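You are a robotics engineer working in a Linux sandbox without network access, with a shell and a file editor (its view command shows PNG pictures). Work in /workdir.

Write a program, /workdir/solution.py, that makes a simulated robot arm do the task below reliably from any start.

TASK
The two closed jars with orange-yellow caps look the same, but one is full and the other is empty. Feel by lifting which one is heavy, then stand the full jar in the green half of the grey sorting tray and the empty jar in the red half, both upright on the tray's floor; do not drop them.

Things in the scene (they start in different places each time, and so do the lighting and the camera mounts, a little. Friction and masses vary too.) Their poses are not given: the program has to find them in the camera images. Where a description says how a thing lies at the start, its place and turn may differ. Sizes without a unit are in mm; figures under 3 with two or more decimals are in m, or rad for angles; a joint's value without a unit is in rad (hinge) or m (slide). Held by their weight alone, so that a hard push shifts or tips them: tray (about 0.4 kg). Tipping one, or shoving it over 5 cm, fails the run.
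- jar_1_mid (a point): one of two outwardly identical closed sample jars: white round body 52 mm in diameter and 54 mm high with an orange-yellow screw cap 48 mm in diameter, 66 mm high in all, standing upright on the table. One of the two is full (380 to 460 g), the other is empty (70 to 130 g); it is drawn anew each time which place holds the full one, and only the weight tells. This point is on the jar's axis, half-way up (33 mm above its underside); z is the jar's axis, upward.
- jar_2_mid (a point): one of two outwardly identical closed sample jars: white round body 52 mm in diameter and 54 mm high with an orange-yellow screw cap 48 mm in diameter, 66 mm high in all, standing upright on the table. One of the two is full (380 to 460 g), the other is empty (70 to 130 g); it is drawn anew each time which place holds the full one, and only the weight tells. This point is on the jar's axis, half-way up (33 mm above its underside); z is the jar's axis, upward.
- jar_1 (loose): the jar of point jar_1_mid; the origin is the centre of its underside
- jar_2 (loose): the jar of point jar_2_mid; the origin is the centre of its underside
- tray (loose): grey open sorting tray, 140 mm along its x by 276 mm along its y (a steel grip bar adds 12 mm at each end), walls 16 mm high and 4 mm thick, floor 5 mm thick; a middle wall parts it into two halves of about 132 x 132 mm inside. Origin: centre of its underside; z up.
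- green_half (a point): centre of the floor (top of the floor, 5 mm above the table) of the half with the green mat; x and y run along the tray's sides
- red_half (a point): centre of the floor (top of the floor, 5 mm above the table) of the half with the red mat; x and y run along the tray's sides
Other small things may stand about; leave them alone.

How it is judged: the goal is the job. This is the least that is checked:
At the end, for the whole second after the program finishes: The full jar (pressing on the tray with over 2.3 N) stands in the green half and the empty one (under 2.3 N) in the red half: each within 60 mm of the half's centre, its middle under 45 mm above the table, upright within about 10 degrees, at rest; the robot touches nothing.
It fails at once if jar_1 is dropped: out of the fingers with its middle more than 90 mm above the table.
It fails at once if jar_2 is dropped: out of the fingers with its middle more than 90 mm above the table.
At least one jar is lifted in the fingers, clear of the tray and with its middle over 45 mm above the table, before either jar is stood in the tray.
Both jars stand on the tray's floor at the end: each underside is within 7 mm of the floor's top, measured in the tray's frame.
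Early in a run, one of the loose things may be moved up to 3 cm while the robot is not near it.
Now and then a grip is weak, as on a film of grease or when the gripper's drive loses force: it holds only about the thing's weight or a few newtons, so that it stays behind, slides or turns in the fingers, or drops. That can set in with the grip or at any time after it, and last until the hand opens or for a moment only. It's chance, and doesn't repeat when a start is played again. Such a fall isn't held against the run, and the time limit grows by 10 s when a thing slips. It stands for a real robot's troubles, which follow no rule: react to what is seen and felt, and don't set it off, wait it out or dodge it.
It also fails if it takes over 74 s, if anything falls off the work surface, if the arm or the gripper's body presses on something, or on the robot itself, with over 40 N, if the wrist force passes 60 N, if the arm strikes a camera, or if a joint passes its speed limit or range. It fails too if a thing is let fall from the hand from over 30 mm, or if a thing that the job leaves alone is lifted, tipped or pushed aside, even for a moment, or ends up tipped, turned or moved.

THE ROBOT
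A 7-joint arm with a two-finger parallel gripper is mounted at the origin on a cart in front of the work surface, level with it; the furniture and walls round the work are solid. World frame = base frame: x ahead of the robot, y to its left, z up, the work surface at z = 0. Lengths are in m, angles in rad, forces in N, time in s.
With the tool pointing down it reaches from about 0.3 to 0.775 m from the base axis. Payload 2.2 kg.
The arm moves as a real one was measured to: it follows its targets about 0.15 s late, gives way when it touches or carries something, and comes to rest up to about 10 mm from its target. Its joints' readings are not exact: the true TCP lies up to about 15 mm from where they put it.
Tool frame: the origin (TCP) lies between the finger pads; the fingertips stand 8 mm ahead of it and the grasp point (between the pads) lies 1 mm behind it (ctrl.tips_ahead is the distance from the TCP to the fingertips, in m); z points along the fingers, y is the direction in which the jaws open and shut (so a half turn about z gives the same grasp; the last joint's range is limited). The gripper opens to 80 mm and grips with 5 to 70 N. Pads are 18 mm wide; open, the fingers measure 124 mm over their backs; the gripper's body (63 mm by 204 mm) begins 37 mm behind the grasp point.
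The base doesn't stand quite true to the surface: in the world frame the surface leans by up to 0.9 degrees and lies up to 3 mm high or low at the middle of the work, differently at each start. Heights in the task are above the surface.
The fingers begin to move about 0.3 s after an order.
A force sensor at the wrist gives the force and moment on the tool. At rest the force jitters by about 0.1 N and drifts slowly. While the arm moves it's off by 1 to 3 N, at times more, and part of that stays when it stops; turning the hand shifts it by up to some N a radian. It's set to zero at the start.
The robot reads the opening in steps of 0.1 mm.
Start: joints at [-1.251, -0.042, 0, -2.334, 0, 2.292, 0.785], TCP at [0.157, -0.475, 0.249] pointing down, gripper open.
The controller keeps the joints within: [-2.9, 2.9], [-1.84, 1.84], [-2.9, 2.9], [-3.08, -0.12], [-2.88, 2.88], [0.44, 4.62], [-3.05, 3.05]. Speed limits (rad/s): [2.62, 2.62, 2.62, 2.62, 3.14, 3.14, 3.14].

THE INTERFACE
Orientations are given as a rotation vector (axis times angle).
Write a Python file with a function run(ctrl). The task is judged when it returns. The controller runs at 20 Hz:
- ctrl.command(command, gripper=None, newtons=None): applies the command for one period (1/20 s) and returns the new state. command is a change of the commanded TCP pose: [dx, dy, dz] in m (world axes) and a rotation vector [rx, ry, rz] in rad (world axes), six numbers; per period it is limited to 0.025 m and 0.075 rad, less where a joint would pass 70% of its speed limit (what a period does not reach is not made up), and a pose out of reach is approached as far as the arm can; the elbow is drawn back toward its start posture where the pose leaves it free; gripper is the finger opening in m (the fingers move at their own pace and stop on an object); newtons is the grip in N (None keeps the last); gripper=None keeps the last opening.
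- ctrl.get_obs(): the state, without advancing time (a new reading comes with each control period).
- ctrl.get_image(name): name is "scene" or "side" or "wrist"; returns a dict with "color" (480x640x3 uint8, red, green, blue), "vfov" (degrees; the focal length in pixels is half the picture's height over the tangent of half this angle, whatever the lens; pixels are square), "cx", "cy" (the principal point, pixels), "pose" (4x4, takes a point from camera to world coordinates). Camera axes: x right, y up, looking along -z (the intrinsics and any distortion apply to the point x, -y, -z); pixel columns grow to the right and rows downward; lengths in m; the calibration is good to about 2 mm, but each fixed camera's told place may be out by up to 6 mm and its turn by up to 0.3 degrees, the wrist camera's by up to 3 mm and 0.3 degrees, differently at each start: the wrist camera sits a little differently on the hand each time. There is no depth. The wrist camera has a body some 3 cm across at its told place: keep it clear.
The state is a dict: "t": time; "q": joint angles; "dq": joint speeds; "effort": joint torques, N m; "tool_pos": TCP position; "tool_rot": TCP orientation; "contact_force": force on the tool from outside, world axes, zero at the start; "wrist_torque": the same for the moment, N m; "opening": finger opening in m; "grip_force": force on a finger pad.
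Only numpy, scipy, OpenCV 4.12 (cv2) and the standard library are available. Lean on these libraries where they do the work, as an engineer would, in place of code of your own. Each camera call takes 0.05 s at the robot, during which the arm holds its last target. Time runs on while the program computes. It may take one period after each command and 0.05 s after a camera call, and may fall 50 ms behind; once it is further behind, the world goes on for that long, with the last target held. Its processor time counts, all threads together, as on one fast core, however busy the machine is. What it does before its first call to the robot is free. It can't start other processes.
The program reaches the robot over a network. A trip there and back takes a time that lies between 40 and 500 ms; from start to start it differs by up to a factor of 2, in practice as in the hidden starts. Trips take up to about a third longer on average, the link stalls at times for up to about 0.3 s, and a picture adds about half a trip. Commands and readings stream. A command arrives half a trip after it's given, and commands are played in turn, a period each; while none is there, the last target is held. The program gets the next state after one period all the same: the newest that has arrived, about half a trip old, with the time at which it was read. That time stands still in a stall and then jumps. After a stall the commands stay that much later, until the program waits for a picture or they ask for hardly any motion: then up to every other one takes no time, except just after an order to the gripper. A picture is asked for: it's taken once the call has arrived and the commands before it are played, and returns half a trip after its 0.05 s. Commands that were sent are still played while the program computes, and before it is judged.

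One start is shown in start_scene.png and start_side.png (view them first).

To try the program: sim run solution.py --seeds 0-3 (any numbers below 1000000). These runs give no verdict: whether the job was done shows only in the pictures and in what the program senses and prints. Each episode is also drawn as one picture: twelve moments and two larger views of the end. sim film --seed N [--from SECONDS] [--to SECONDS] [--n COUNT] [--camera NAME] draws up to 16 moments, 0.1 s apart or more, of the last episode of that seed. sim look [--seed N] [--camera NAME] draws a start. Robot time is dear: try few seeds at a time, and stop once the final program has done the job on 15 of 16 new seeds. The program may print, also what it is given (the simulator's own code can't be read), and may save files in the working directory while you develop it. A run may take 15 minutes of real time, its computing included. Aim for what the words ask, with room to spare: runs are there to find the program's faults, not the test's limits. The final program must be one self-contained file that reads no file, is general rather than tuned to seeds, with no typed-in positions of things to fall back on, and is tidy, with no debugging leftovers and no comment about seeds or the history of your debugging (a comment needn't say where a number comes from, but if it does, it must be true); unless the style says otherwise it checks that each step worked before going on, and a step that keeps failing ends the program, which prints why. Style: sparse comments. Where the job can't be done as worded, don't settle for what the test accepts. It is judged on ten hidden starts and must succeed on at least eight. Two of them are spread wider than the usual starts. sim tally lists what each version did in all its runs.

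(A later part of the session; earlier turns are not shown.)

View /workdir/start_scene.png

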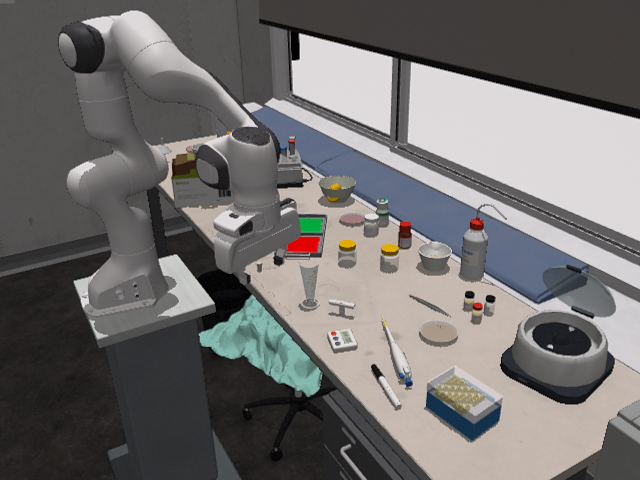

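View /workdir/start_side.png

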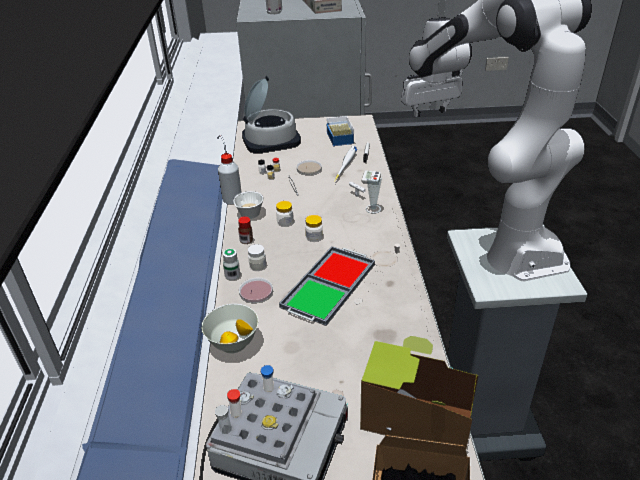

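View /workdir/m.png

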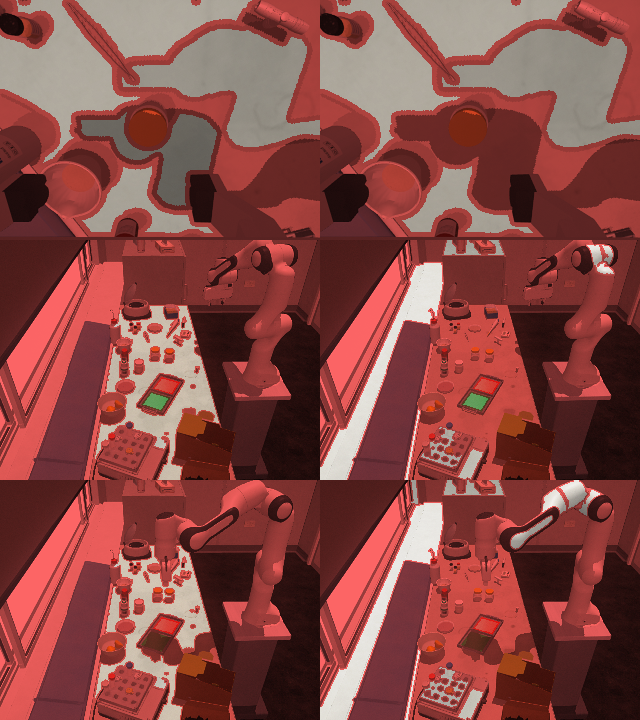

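```bash
cd /workdir; sim run solution.py --seeds 100-107
```

```text
seed 100: ran (49.14 s)
  peaks (forces smoothed over 0.04 s; joint_speed as a share of its limit): {'wrist_N': 14.06, 'joint_speed': 0.41}
  printed:
    t=13.8: jar 2 weighs 4.18 N
    t=29.3: jar 1: the grip is weak
    t=37.8: jar 1 weighs 1.04 N
    done: 1.04 N jar in the red half, 4.18 N jar in the green half
seed 101: ran (41.39 s)
  peaks (forces smoothed over 0.04 s; joint_speed as a share of its limit): {'wrist_N': 14.26, 'joint_speed': 0.33}
  printed:
    t=14.6: jar 2 weighs 1.12 N
    t=29.7: jar 1 weighs 3.84 N
    done: 3.84 N jar in the green half, 1.12 N jar in the red half
seed 102: ran (50.36 s)
  peaks (forces smoothed over 0.04 s; joint_speed as a share of its limit): {'wrist_N': 13.36, 'joint_speed': 0.42}
  printed:
    t=14.1: jar 2: the grip is weak
    t=23.0: jar 2 weighs 1.41 N
    t=39.3: jar 1 weighs 4.31 N
    done: 4.31 N jar in the green half, 1.41 N jar in the red half
seed 103: ran (43.7 s)
  peaks (forces smoothed over 0.04 s; joint_speed as a share of its limit): {'wrist_N': 14.01, 'joint_speed': 0.47}
  printed:
    t=14.7: jar 2 weighs 4.49 N
    t=32.7: jar 1 weighs 0.85 N
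    done: 0.85 N jar in the red half, 4.49 N jar in the green half
seed 104: ran (51.08 s)
  peaks (forces smoothed over 0.04 s; joint_speed as a share of its limit): {'wrist_N': 11.84, 'joint_speed': 0.39}
  printed:
    t=13.9: jar 2 weighs 4.49 N
    t=31.7: jar 1 weighs 0.98 N
    t=32.7: jar 1: the grip is weak
    t=41.8: jar 1 weighs 0.85 N
    done: 0.92 N jar in the red half, 4.49 N jar in the green half
seed 105: ran (43.21 s)
  peaks (forces smoothed over 0.04 s; joint_speed as a share of its limit): {'wrist_N': 10.85, 'joint_speed': 0.54}
  printed:
    t=16.1: jar 2 weighs 1.05 N
    t=32.2: jar 1 weighs 4.00 N
    done: 4.00 N jar in the green half, 1.05 N jar in the red half
seed 106: ran (45.71 s)
  peaks (forces smoothed over 0.04 s; joint_speed as a share of its limit): {'wrist_N': 16.91, 'joint_speed': 0.38}
  printed:
    t=14.2: jar 2 weighs 3.93 N
    t=33.2: jar 1 weighs 0.85 N
    done: 0.85 N jar in the red half, 3.93 N jar in the green half
seed 107: ran (45.12 s)
  peaks (forces smoothed over 0.04 s; joint_speed as a share of its limit): {'wrist_N': 15.24, 'joint_speed': 0.41}
  printed:
    t=14.8: jar 2 weighs 1.17 N
    t=32.8: jar 1 weighs 3.74 N
    done: 3.74 N jar in the green half, 1.17 N jar in the red half
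seed 100 drawn, picture: /workdir/pics/film_49_100.png
seed 101 drawn, picture: /workdir/pics/film_49_101.png
seed 102 drawn, picture: /workdir/pics/film_49_102.png
seed 103 drawn, picture: /workdir/pics/film_49_103.png
seed 104 drawn, picture: /workdir/pics/film_49_104.png
seed 105 drawn, picture: /workdir/pics/film_49_105.png
seed 106 drawn, picture: /workdir/pics/film_49_106.png
seed 107 drawn, picture: /workdir/pics/film_49_107.png
8 run
```

```bash
cd /workdir; sim run solution.py --seeds 108-115; cat > ends.py <<'E'
import cv2,numpy as np,glob
for k,r in enumerate((range(100,108),range(108,116))):
    T=[]
    for s in r:
        im=cv2.imread(glob.glob(f'pics/film_*_{s}.png')[0])[675:]; im=cv2.resize(im,None,fx=.8,fy=.8,interpolation=cv2.INTER_AREA); cv2.putText(im,str(s),(400,30),0,1,(255,0,0),2); T.append(im)
    cv2.imwrite(f'e{k}.png',np.vstack([np.hstack(T[i:i+2]) for i in range(0,8,2)]))
E
python3 ends.py
```

View /workdir/e0.png

View /workdir/e1.png

```text
seed 108: ran (46.83 s)
  peaks (forces smoothed over 0.04 s; joint_speed as a share of its limit): {'wrist_N': 14.84, 'joint_speed': 0.3}
  printed:
    t=13.9: jar 2 weighs 3.96 N
    t=29.4: jar 1: the grip is weak
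    t=38.1: jar 1 weighs 1.14 N
    done: 1.14 N jar in the red half, 3.96 N jar in the green half
seed 109: ran (43.09 s)
  peaks (forces smoothed over 0.04 s; joint_speed as a share of its limit): {'wrist_N': 13.8, 'joint_speed': 0.34}
  printed:
    t=15.0: jar 2 weighs 3.71 N
    t=32.9: jar 1 weighs 1.30 N
    done: 1.30 N jar in the red half, 3.71 N jar in the green half
seed 110: ran (40.63 s)
  peaks (forces smoothed over 0.04 s; joint_speed as a share of its limit): {'wrist_N': 14.47, 'joint_speed': 0.49}
  printed:
    t=13.4: jar 2 weighs 4.19 N
    t=30.9: jar 1 weighs 0.75 N
    done: 0.75 N jar in the red half, 4.19 N jar in the green half
seed 111: ran (41.37 s)
  peaks (forces smoothed over 0.04 s; joint_speed as a share of its limit): {'wrist_N': 14.16, 'joint_speed': 0.53}
  printed:
    t=15.6: jar 2 weighs 1.03 N
    t=31.0: jar 1 weighs 3.91 N
    done: 3.91 N jar in the green half, 1.03 N jar in the red half
seed 112: ran (43.61 s)
  peaks (forces smoothed over 0.04 s; joint_speed as a share of its limit): {'wrist_N': 15.17, 'joint_speed': 0.45}
  printed:
    t=14.0: jar 2 weighs 4.47 N
    t=32.6: jar 1 weighs 1.11 N
    done: 1.11 N jar in the red half, 4.47 N jar in the green half
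seed 113: ran (48.79 s)
  peaks (forces smoothed over 0.04 s; joint_speed as a share of its limit): {'wrist_N': 13.83, 'joint_speed': 0.47}
  printed:
    t=14.3: jar 2 weighs 0.87 N
    t=27.9: jar 1: the grip is weak
    t=37.3: jar 1 weighs 3.94 N
    done: 3.94 N jar in the green half, 0.87 N jar in the red half
seed 114: ran (41.07 s)
  peaks (forces smoothed over 0.04 s; joint_speed as a share of its limit): {'wrist_N': 16.42, 'joint_speed': 0.34}
  printed:
    t=13.4: jar 2 weighs 3.90 N
    t=31.1: jar 1 weighs 1.00 N
    done: 1.00 N jar in the red half, 3.90 N jar in the green half
seed 115: ran (48.53 s)
  peaks (forces smoothed over 0.04 s; joint_speed as a share of its limit): {'wrist_N': 13.82, 'joint_speed': 0.27}
  printed:
    t=12.8: jar 2: the grip is weak
    t=22.1: jar 2 weighs 1.15 N
    t=38.3: jar 1 weighs 3.89 N
    done: 3.89 N jar in the green half, 1.15 N jar in the red half
seed 108 drawn, picture: /workdir/pics/film_57_108.png
seed 109 drawn, picture: /workdir/pics/film_57_109.png
seed 110 drawn, picture: /workdir/pics/film_57_110.png
seed 111 drawn, picture: /workdir/pics/film_57_111.png
seed 112 drawn, picture: /workdir/pics/film_57_112.png
seed 113 drawn, picture: /workdir/pics/film_57_113.png
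seed 114 drawn, picture: /workdir/pics/film_57_114.png
seed 115 drawn, picture: /workdir/pics/film_57_115.png
8 run
```

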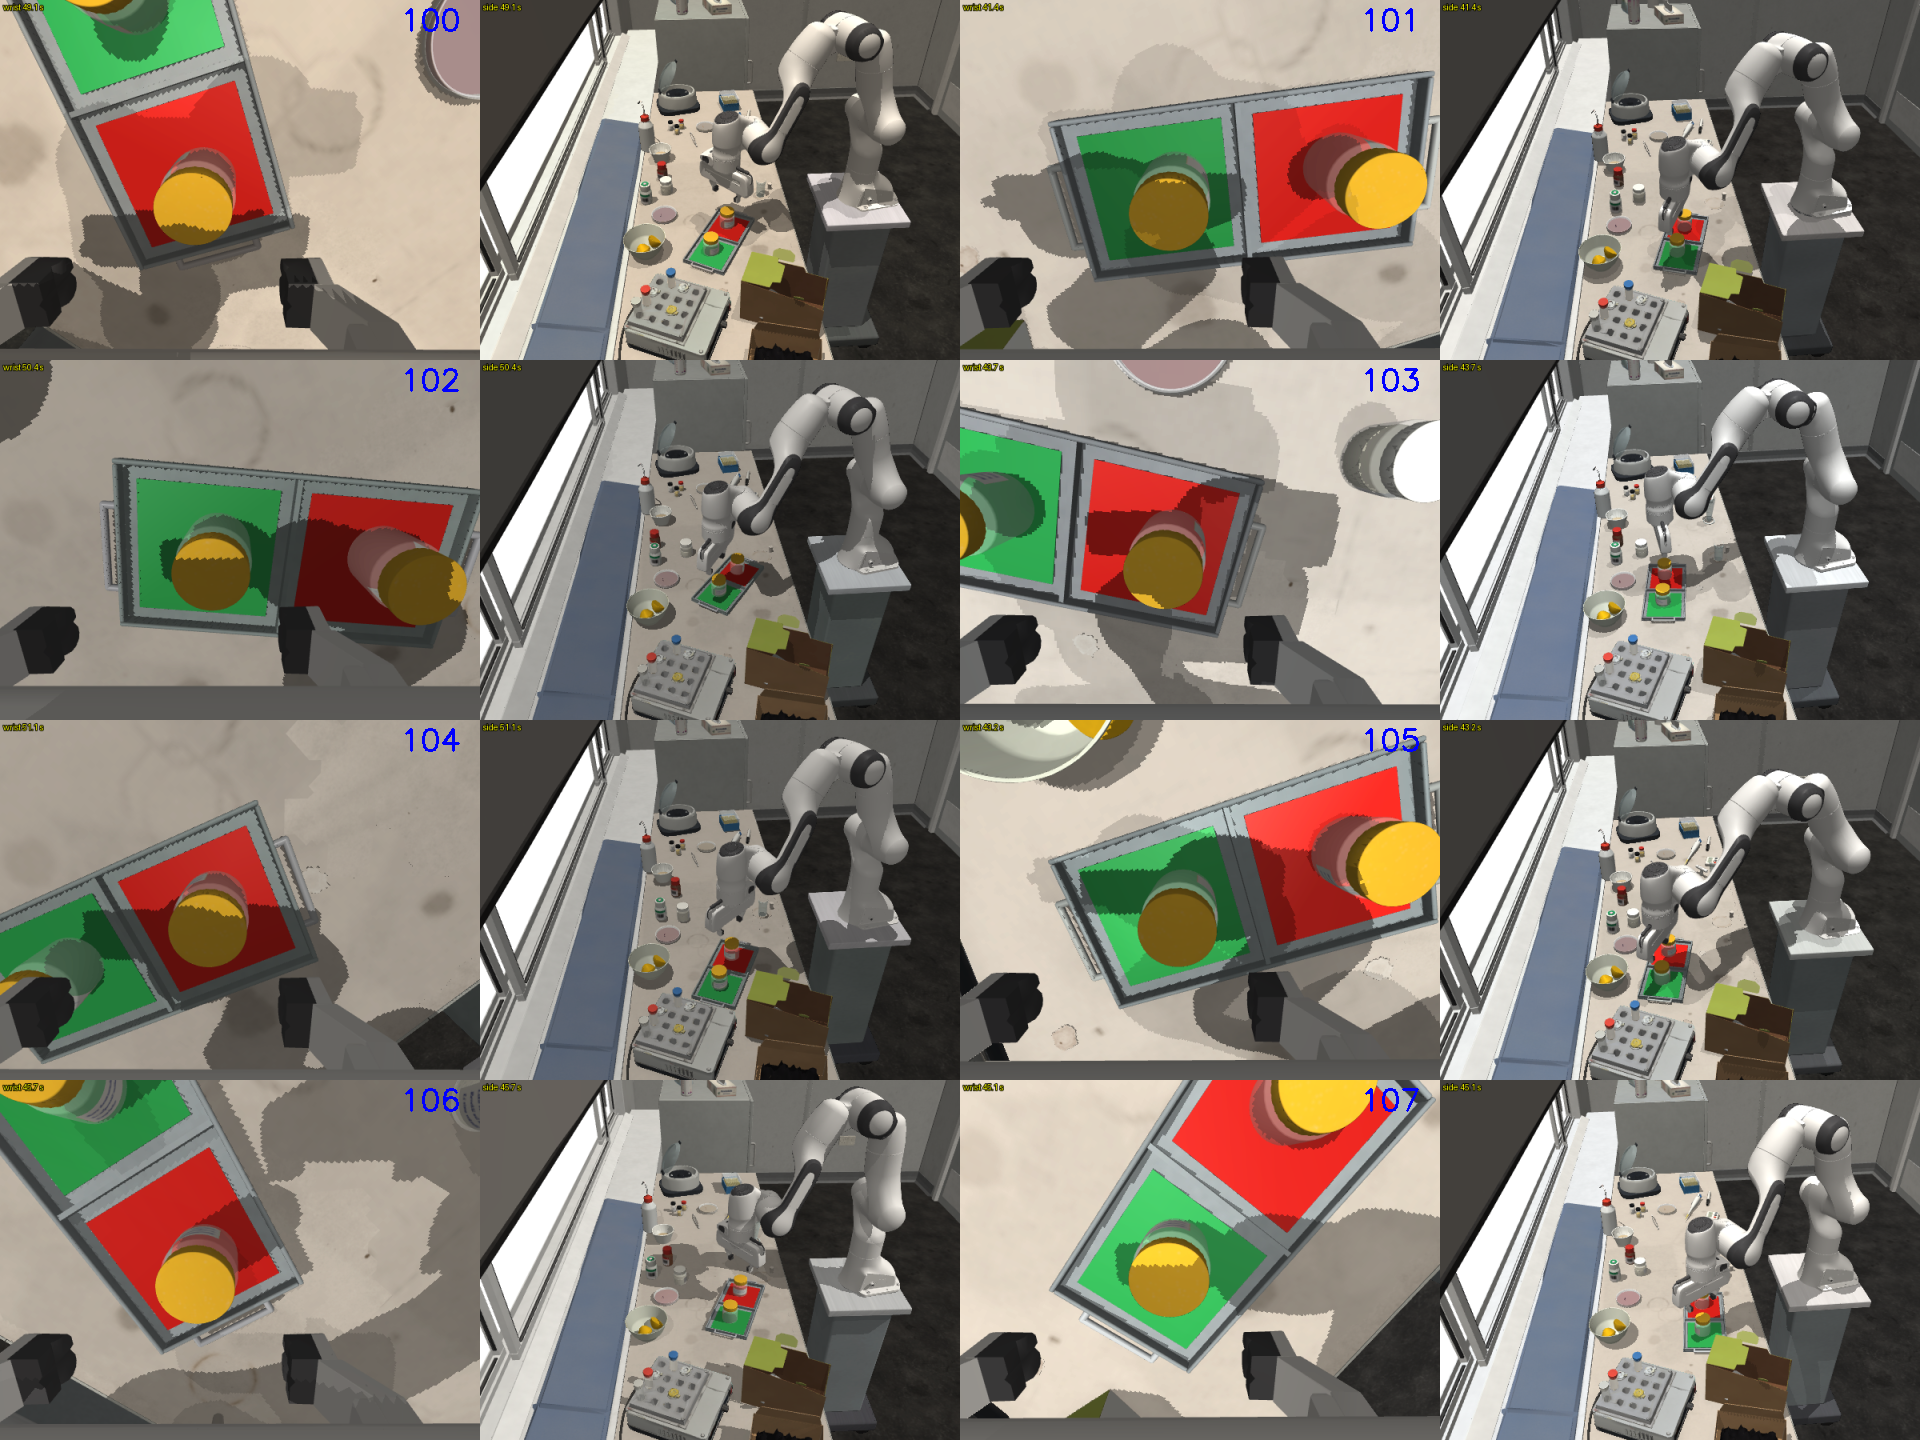

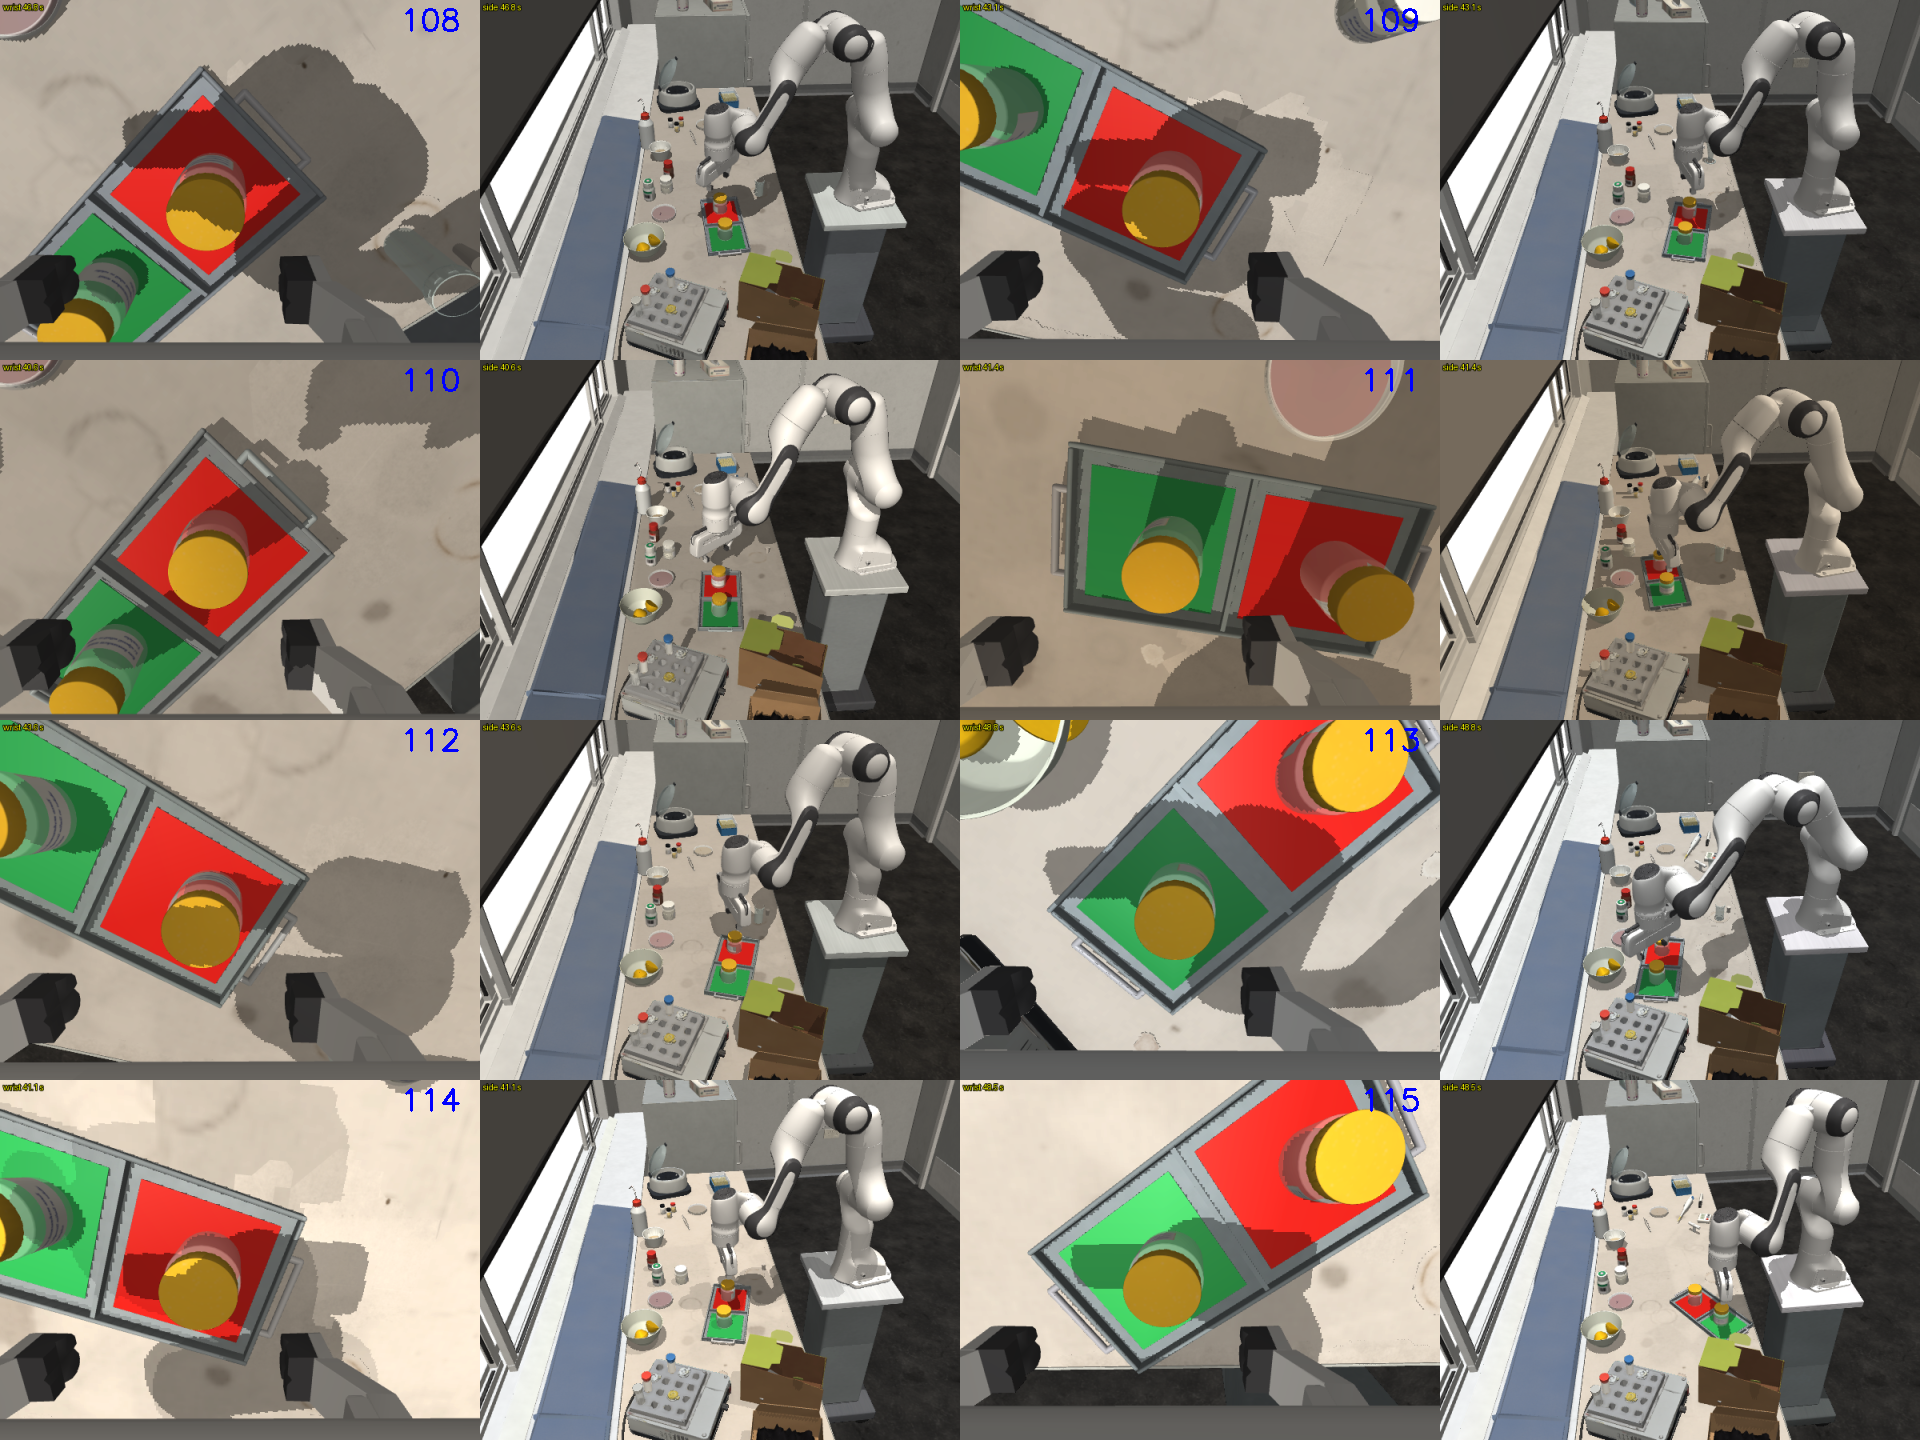

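```bash
cd /workdir; cat > ov.py <<'E'
import cv2,numpy as np,glob,subprocess
T=[]
for s in range(100,116):
    p=subprocess.run(f'sim look --seed {s} --camera side',shell=True,capture_output=True,text=True).stdout.split()[-1]
    B=cv2.imread(glob.glob(f'pics/film_*_{s}.png')[0],0)[675:,600:].astype(float)
    A=cv2.resize(cv2.imread(p,0),B.shape[::-1],interpolation=cv2.INTER_AREA).astype(float); A*=np.median(B/(A+1))
    T.append(cv2.resize(np.clip(np.dstack([A,A,B]),0,255).astype(np.uint8)[120:400,170:450],None,fx=1.7,fy=1.7))
cv2.imwrite('m.png',np.vstack([np.hstack(T[i:i+4]) for i in range(0,16,4)]))
E
python3 ov.py; f=$(sim film --seed 104 --from 32.2 --to 35.2 --n 16 --camera wrist | awk '{print $2}'); cp $f m2.png; sim tally | tail -15
```

View /workdir/m.png

View /workdir/m2.png

```text
version 1, probe.py: 2 runs, on seeds 0-1; peak wrist force 1 N, highest fall 0 mm, largest shift of a thing to be left alone 0 mm
version 2, probe2.py: 6 runs, on seeds 0-5; peak wrist force 3 N, highest fall 0 mm, largest shift of a thing to be left alone 0 mm
version 3, dev.py: 4 runs, on seeds 0-3; peak wrist force 15 N, highest fall 0 mm, largest shift of a thing to be left alone 0 mm
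version 4, dev.py: 4 runs, on seeds 2-5; peak wrist force 22 N, highest fall 10 mm, largest shift of a thing to be left alone 0 mm
version 5, dev.py: 8 runs, on seeds 6-13; peak wrist force 18 N, highest fall 0 mm, largest shift of a thing to be left alone 0 mm
version 6, devi.py: 4 runs, on seeds 10-13; peak wrist force 17 N, highest fall 31 mm, largest shift of a thing to be left alone 0 mm
version 7, dev.py: 8 runs, on seeds 14-21; peak wrist force 19 N, highest fall 0 mm, largest shift of a thing to be left alone 0 mm
version 8, devi.py: 3 runs, on seeds 17-19; peak wrist force 16 N, highest fall 14 mm, largest shift of a thing to be left alone 0 mm
version 9, deva.py: 2 runs, on seeds 15-16; peak wrist force 17 N, highest fall 0 mm, largest shift of a thing to be left alone 0 mm
version 10, solution.py as it stands: 16 runs, on seeds 100-115; peak wrist force 17 N, highest fall 0 mm, largest shift of a thing to be left alone 0 mm
```

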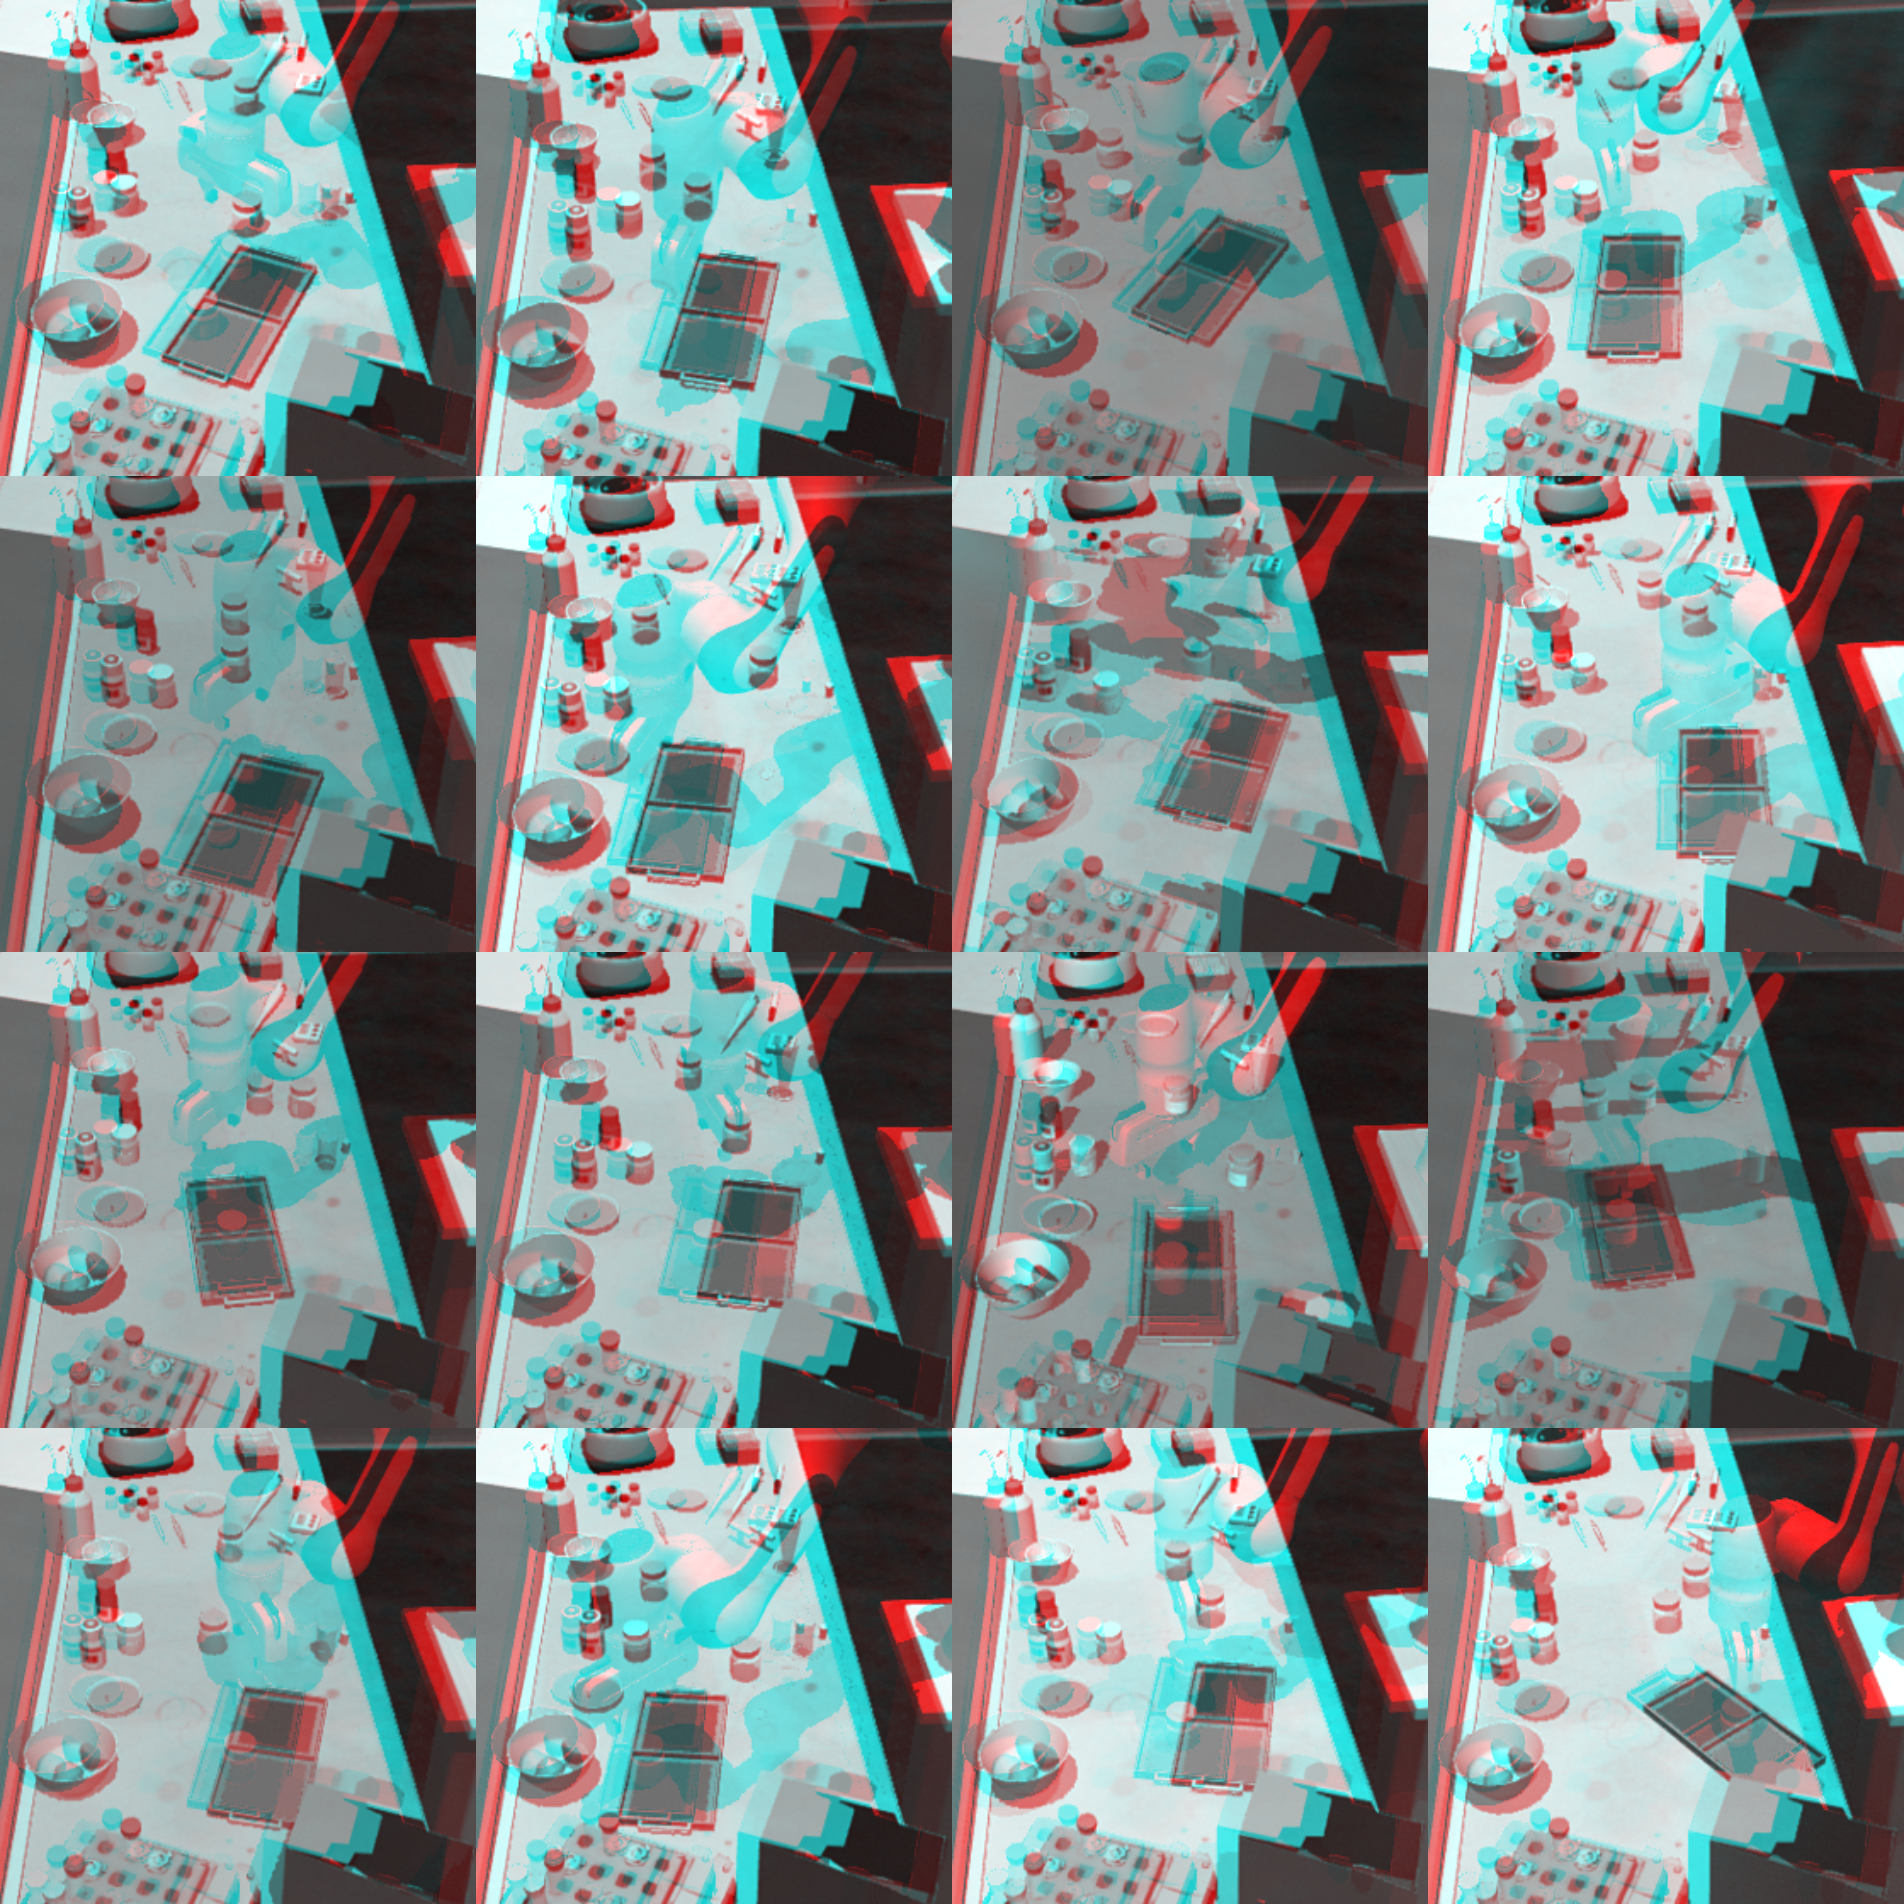

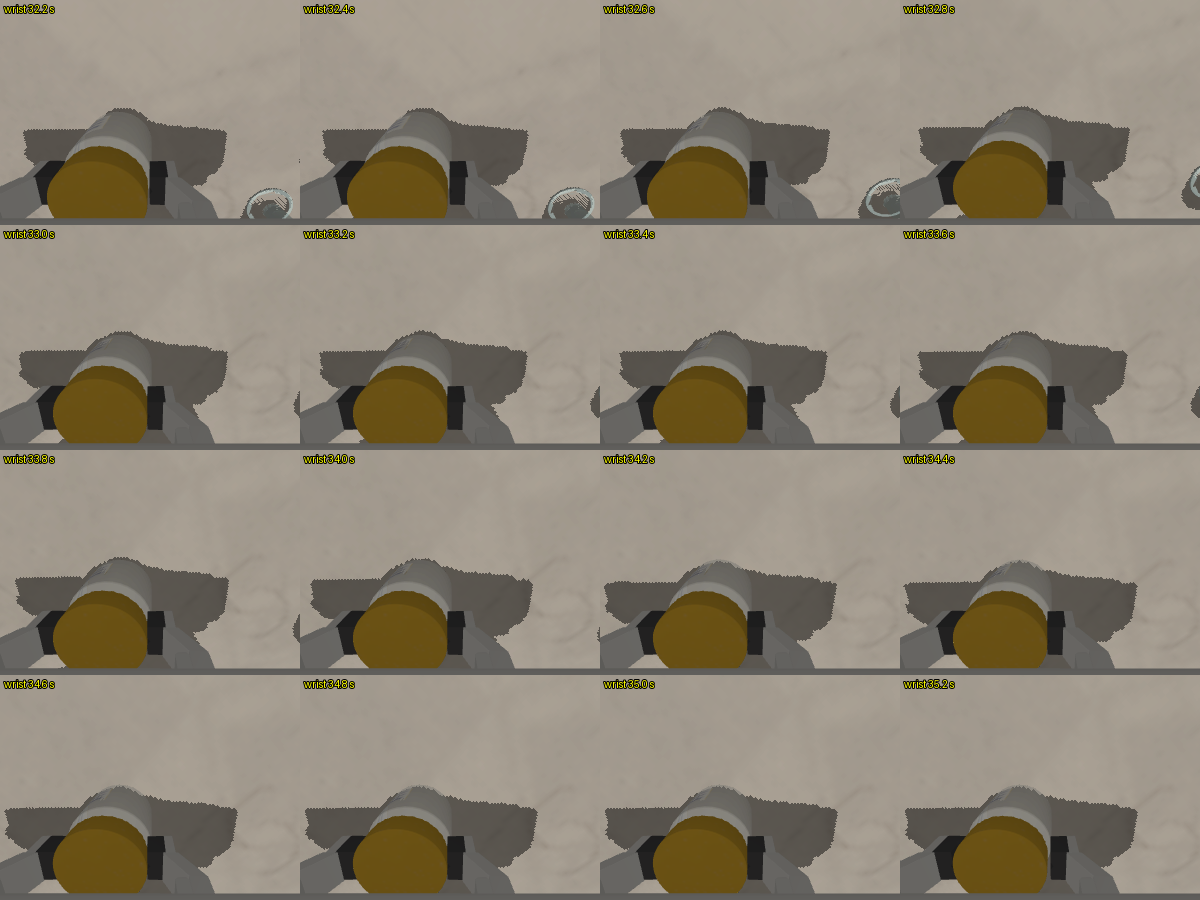

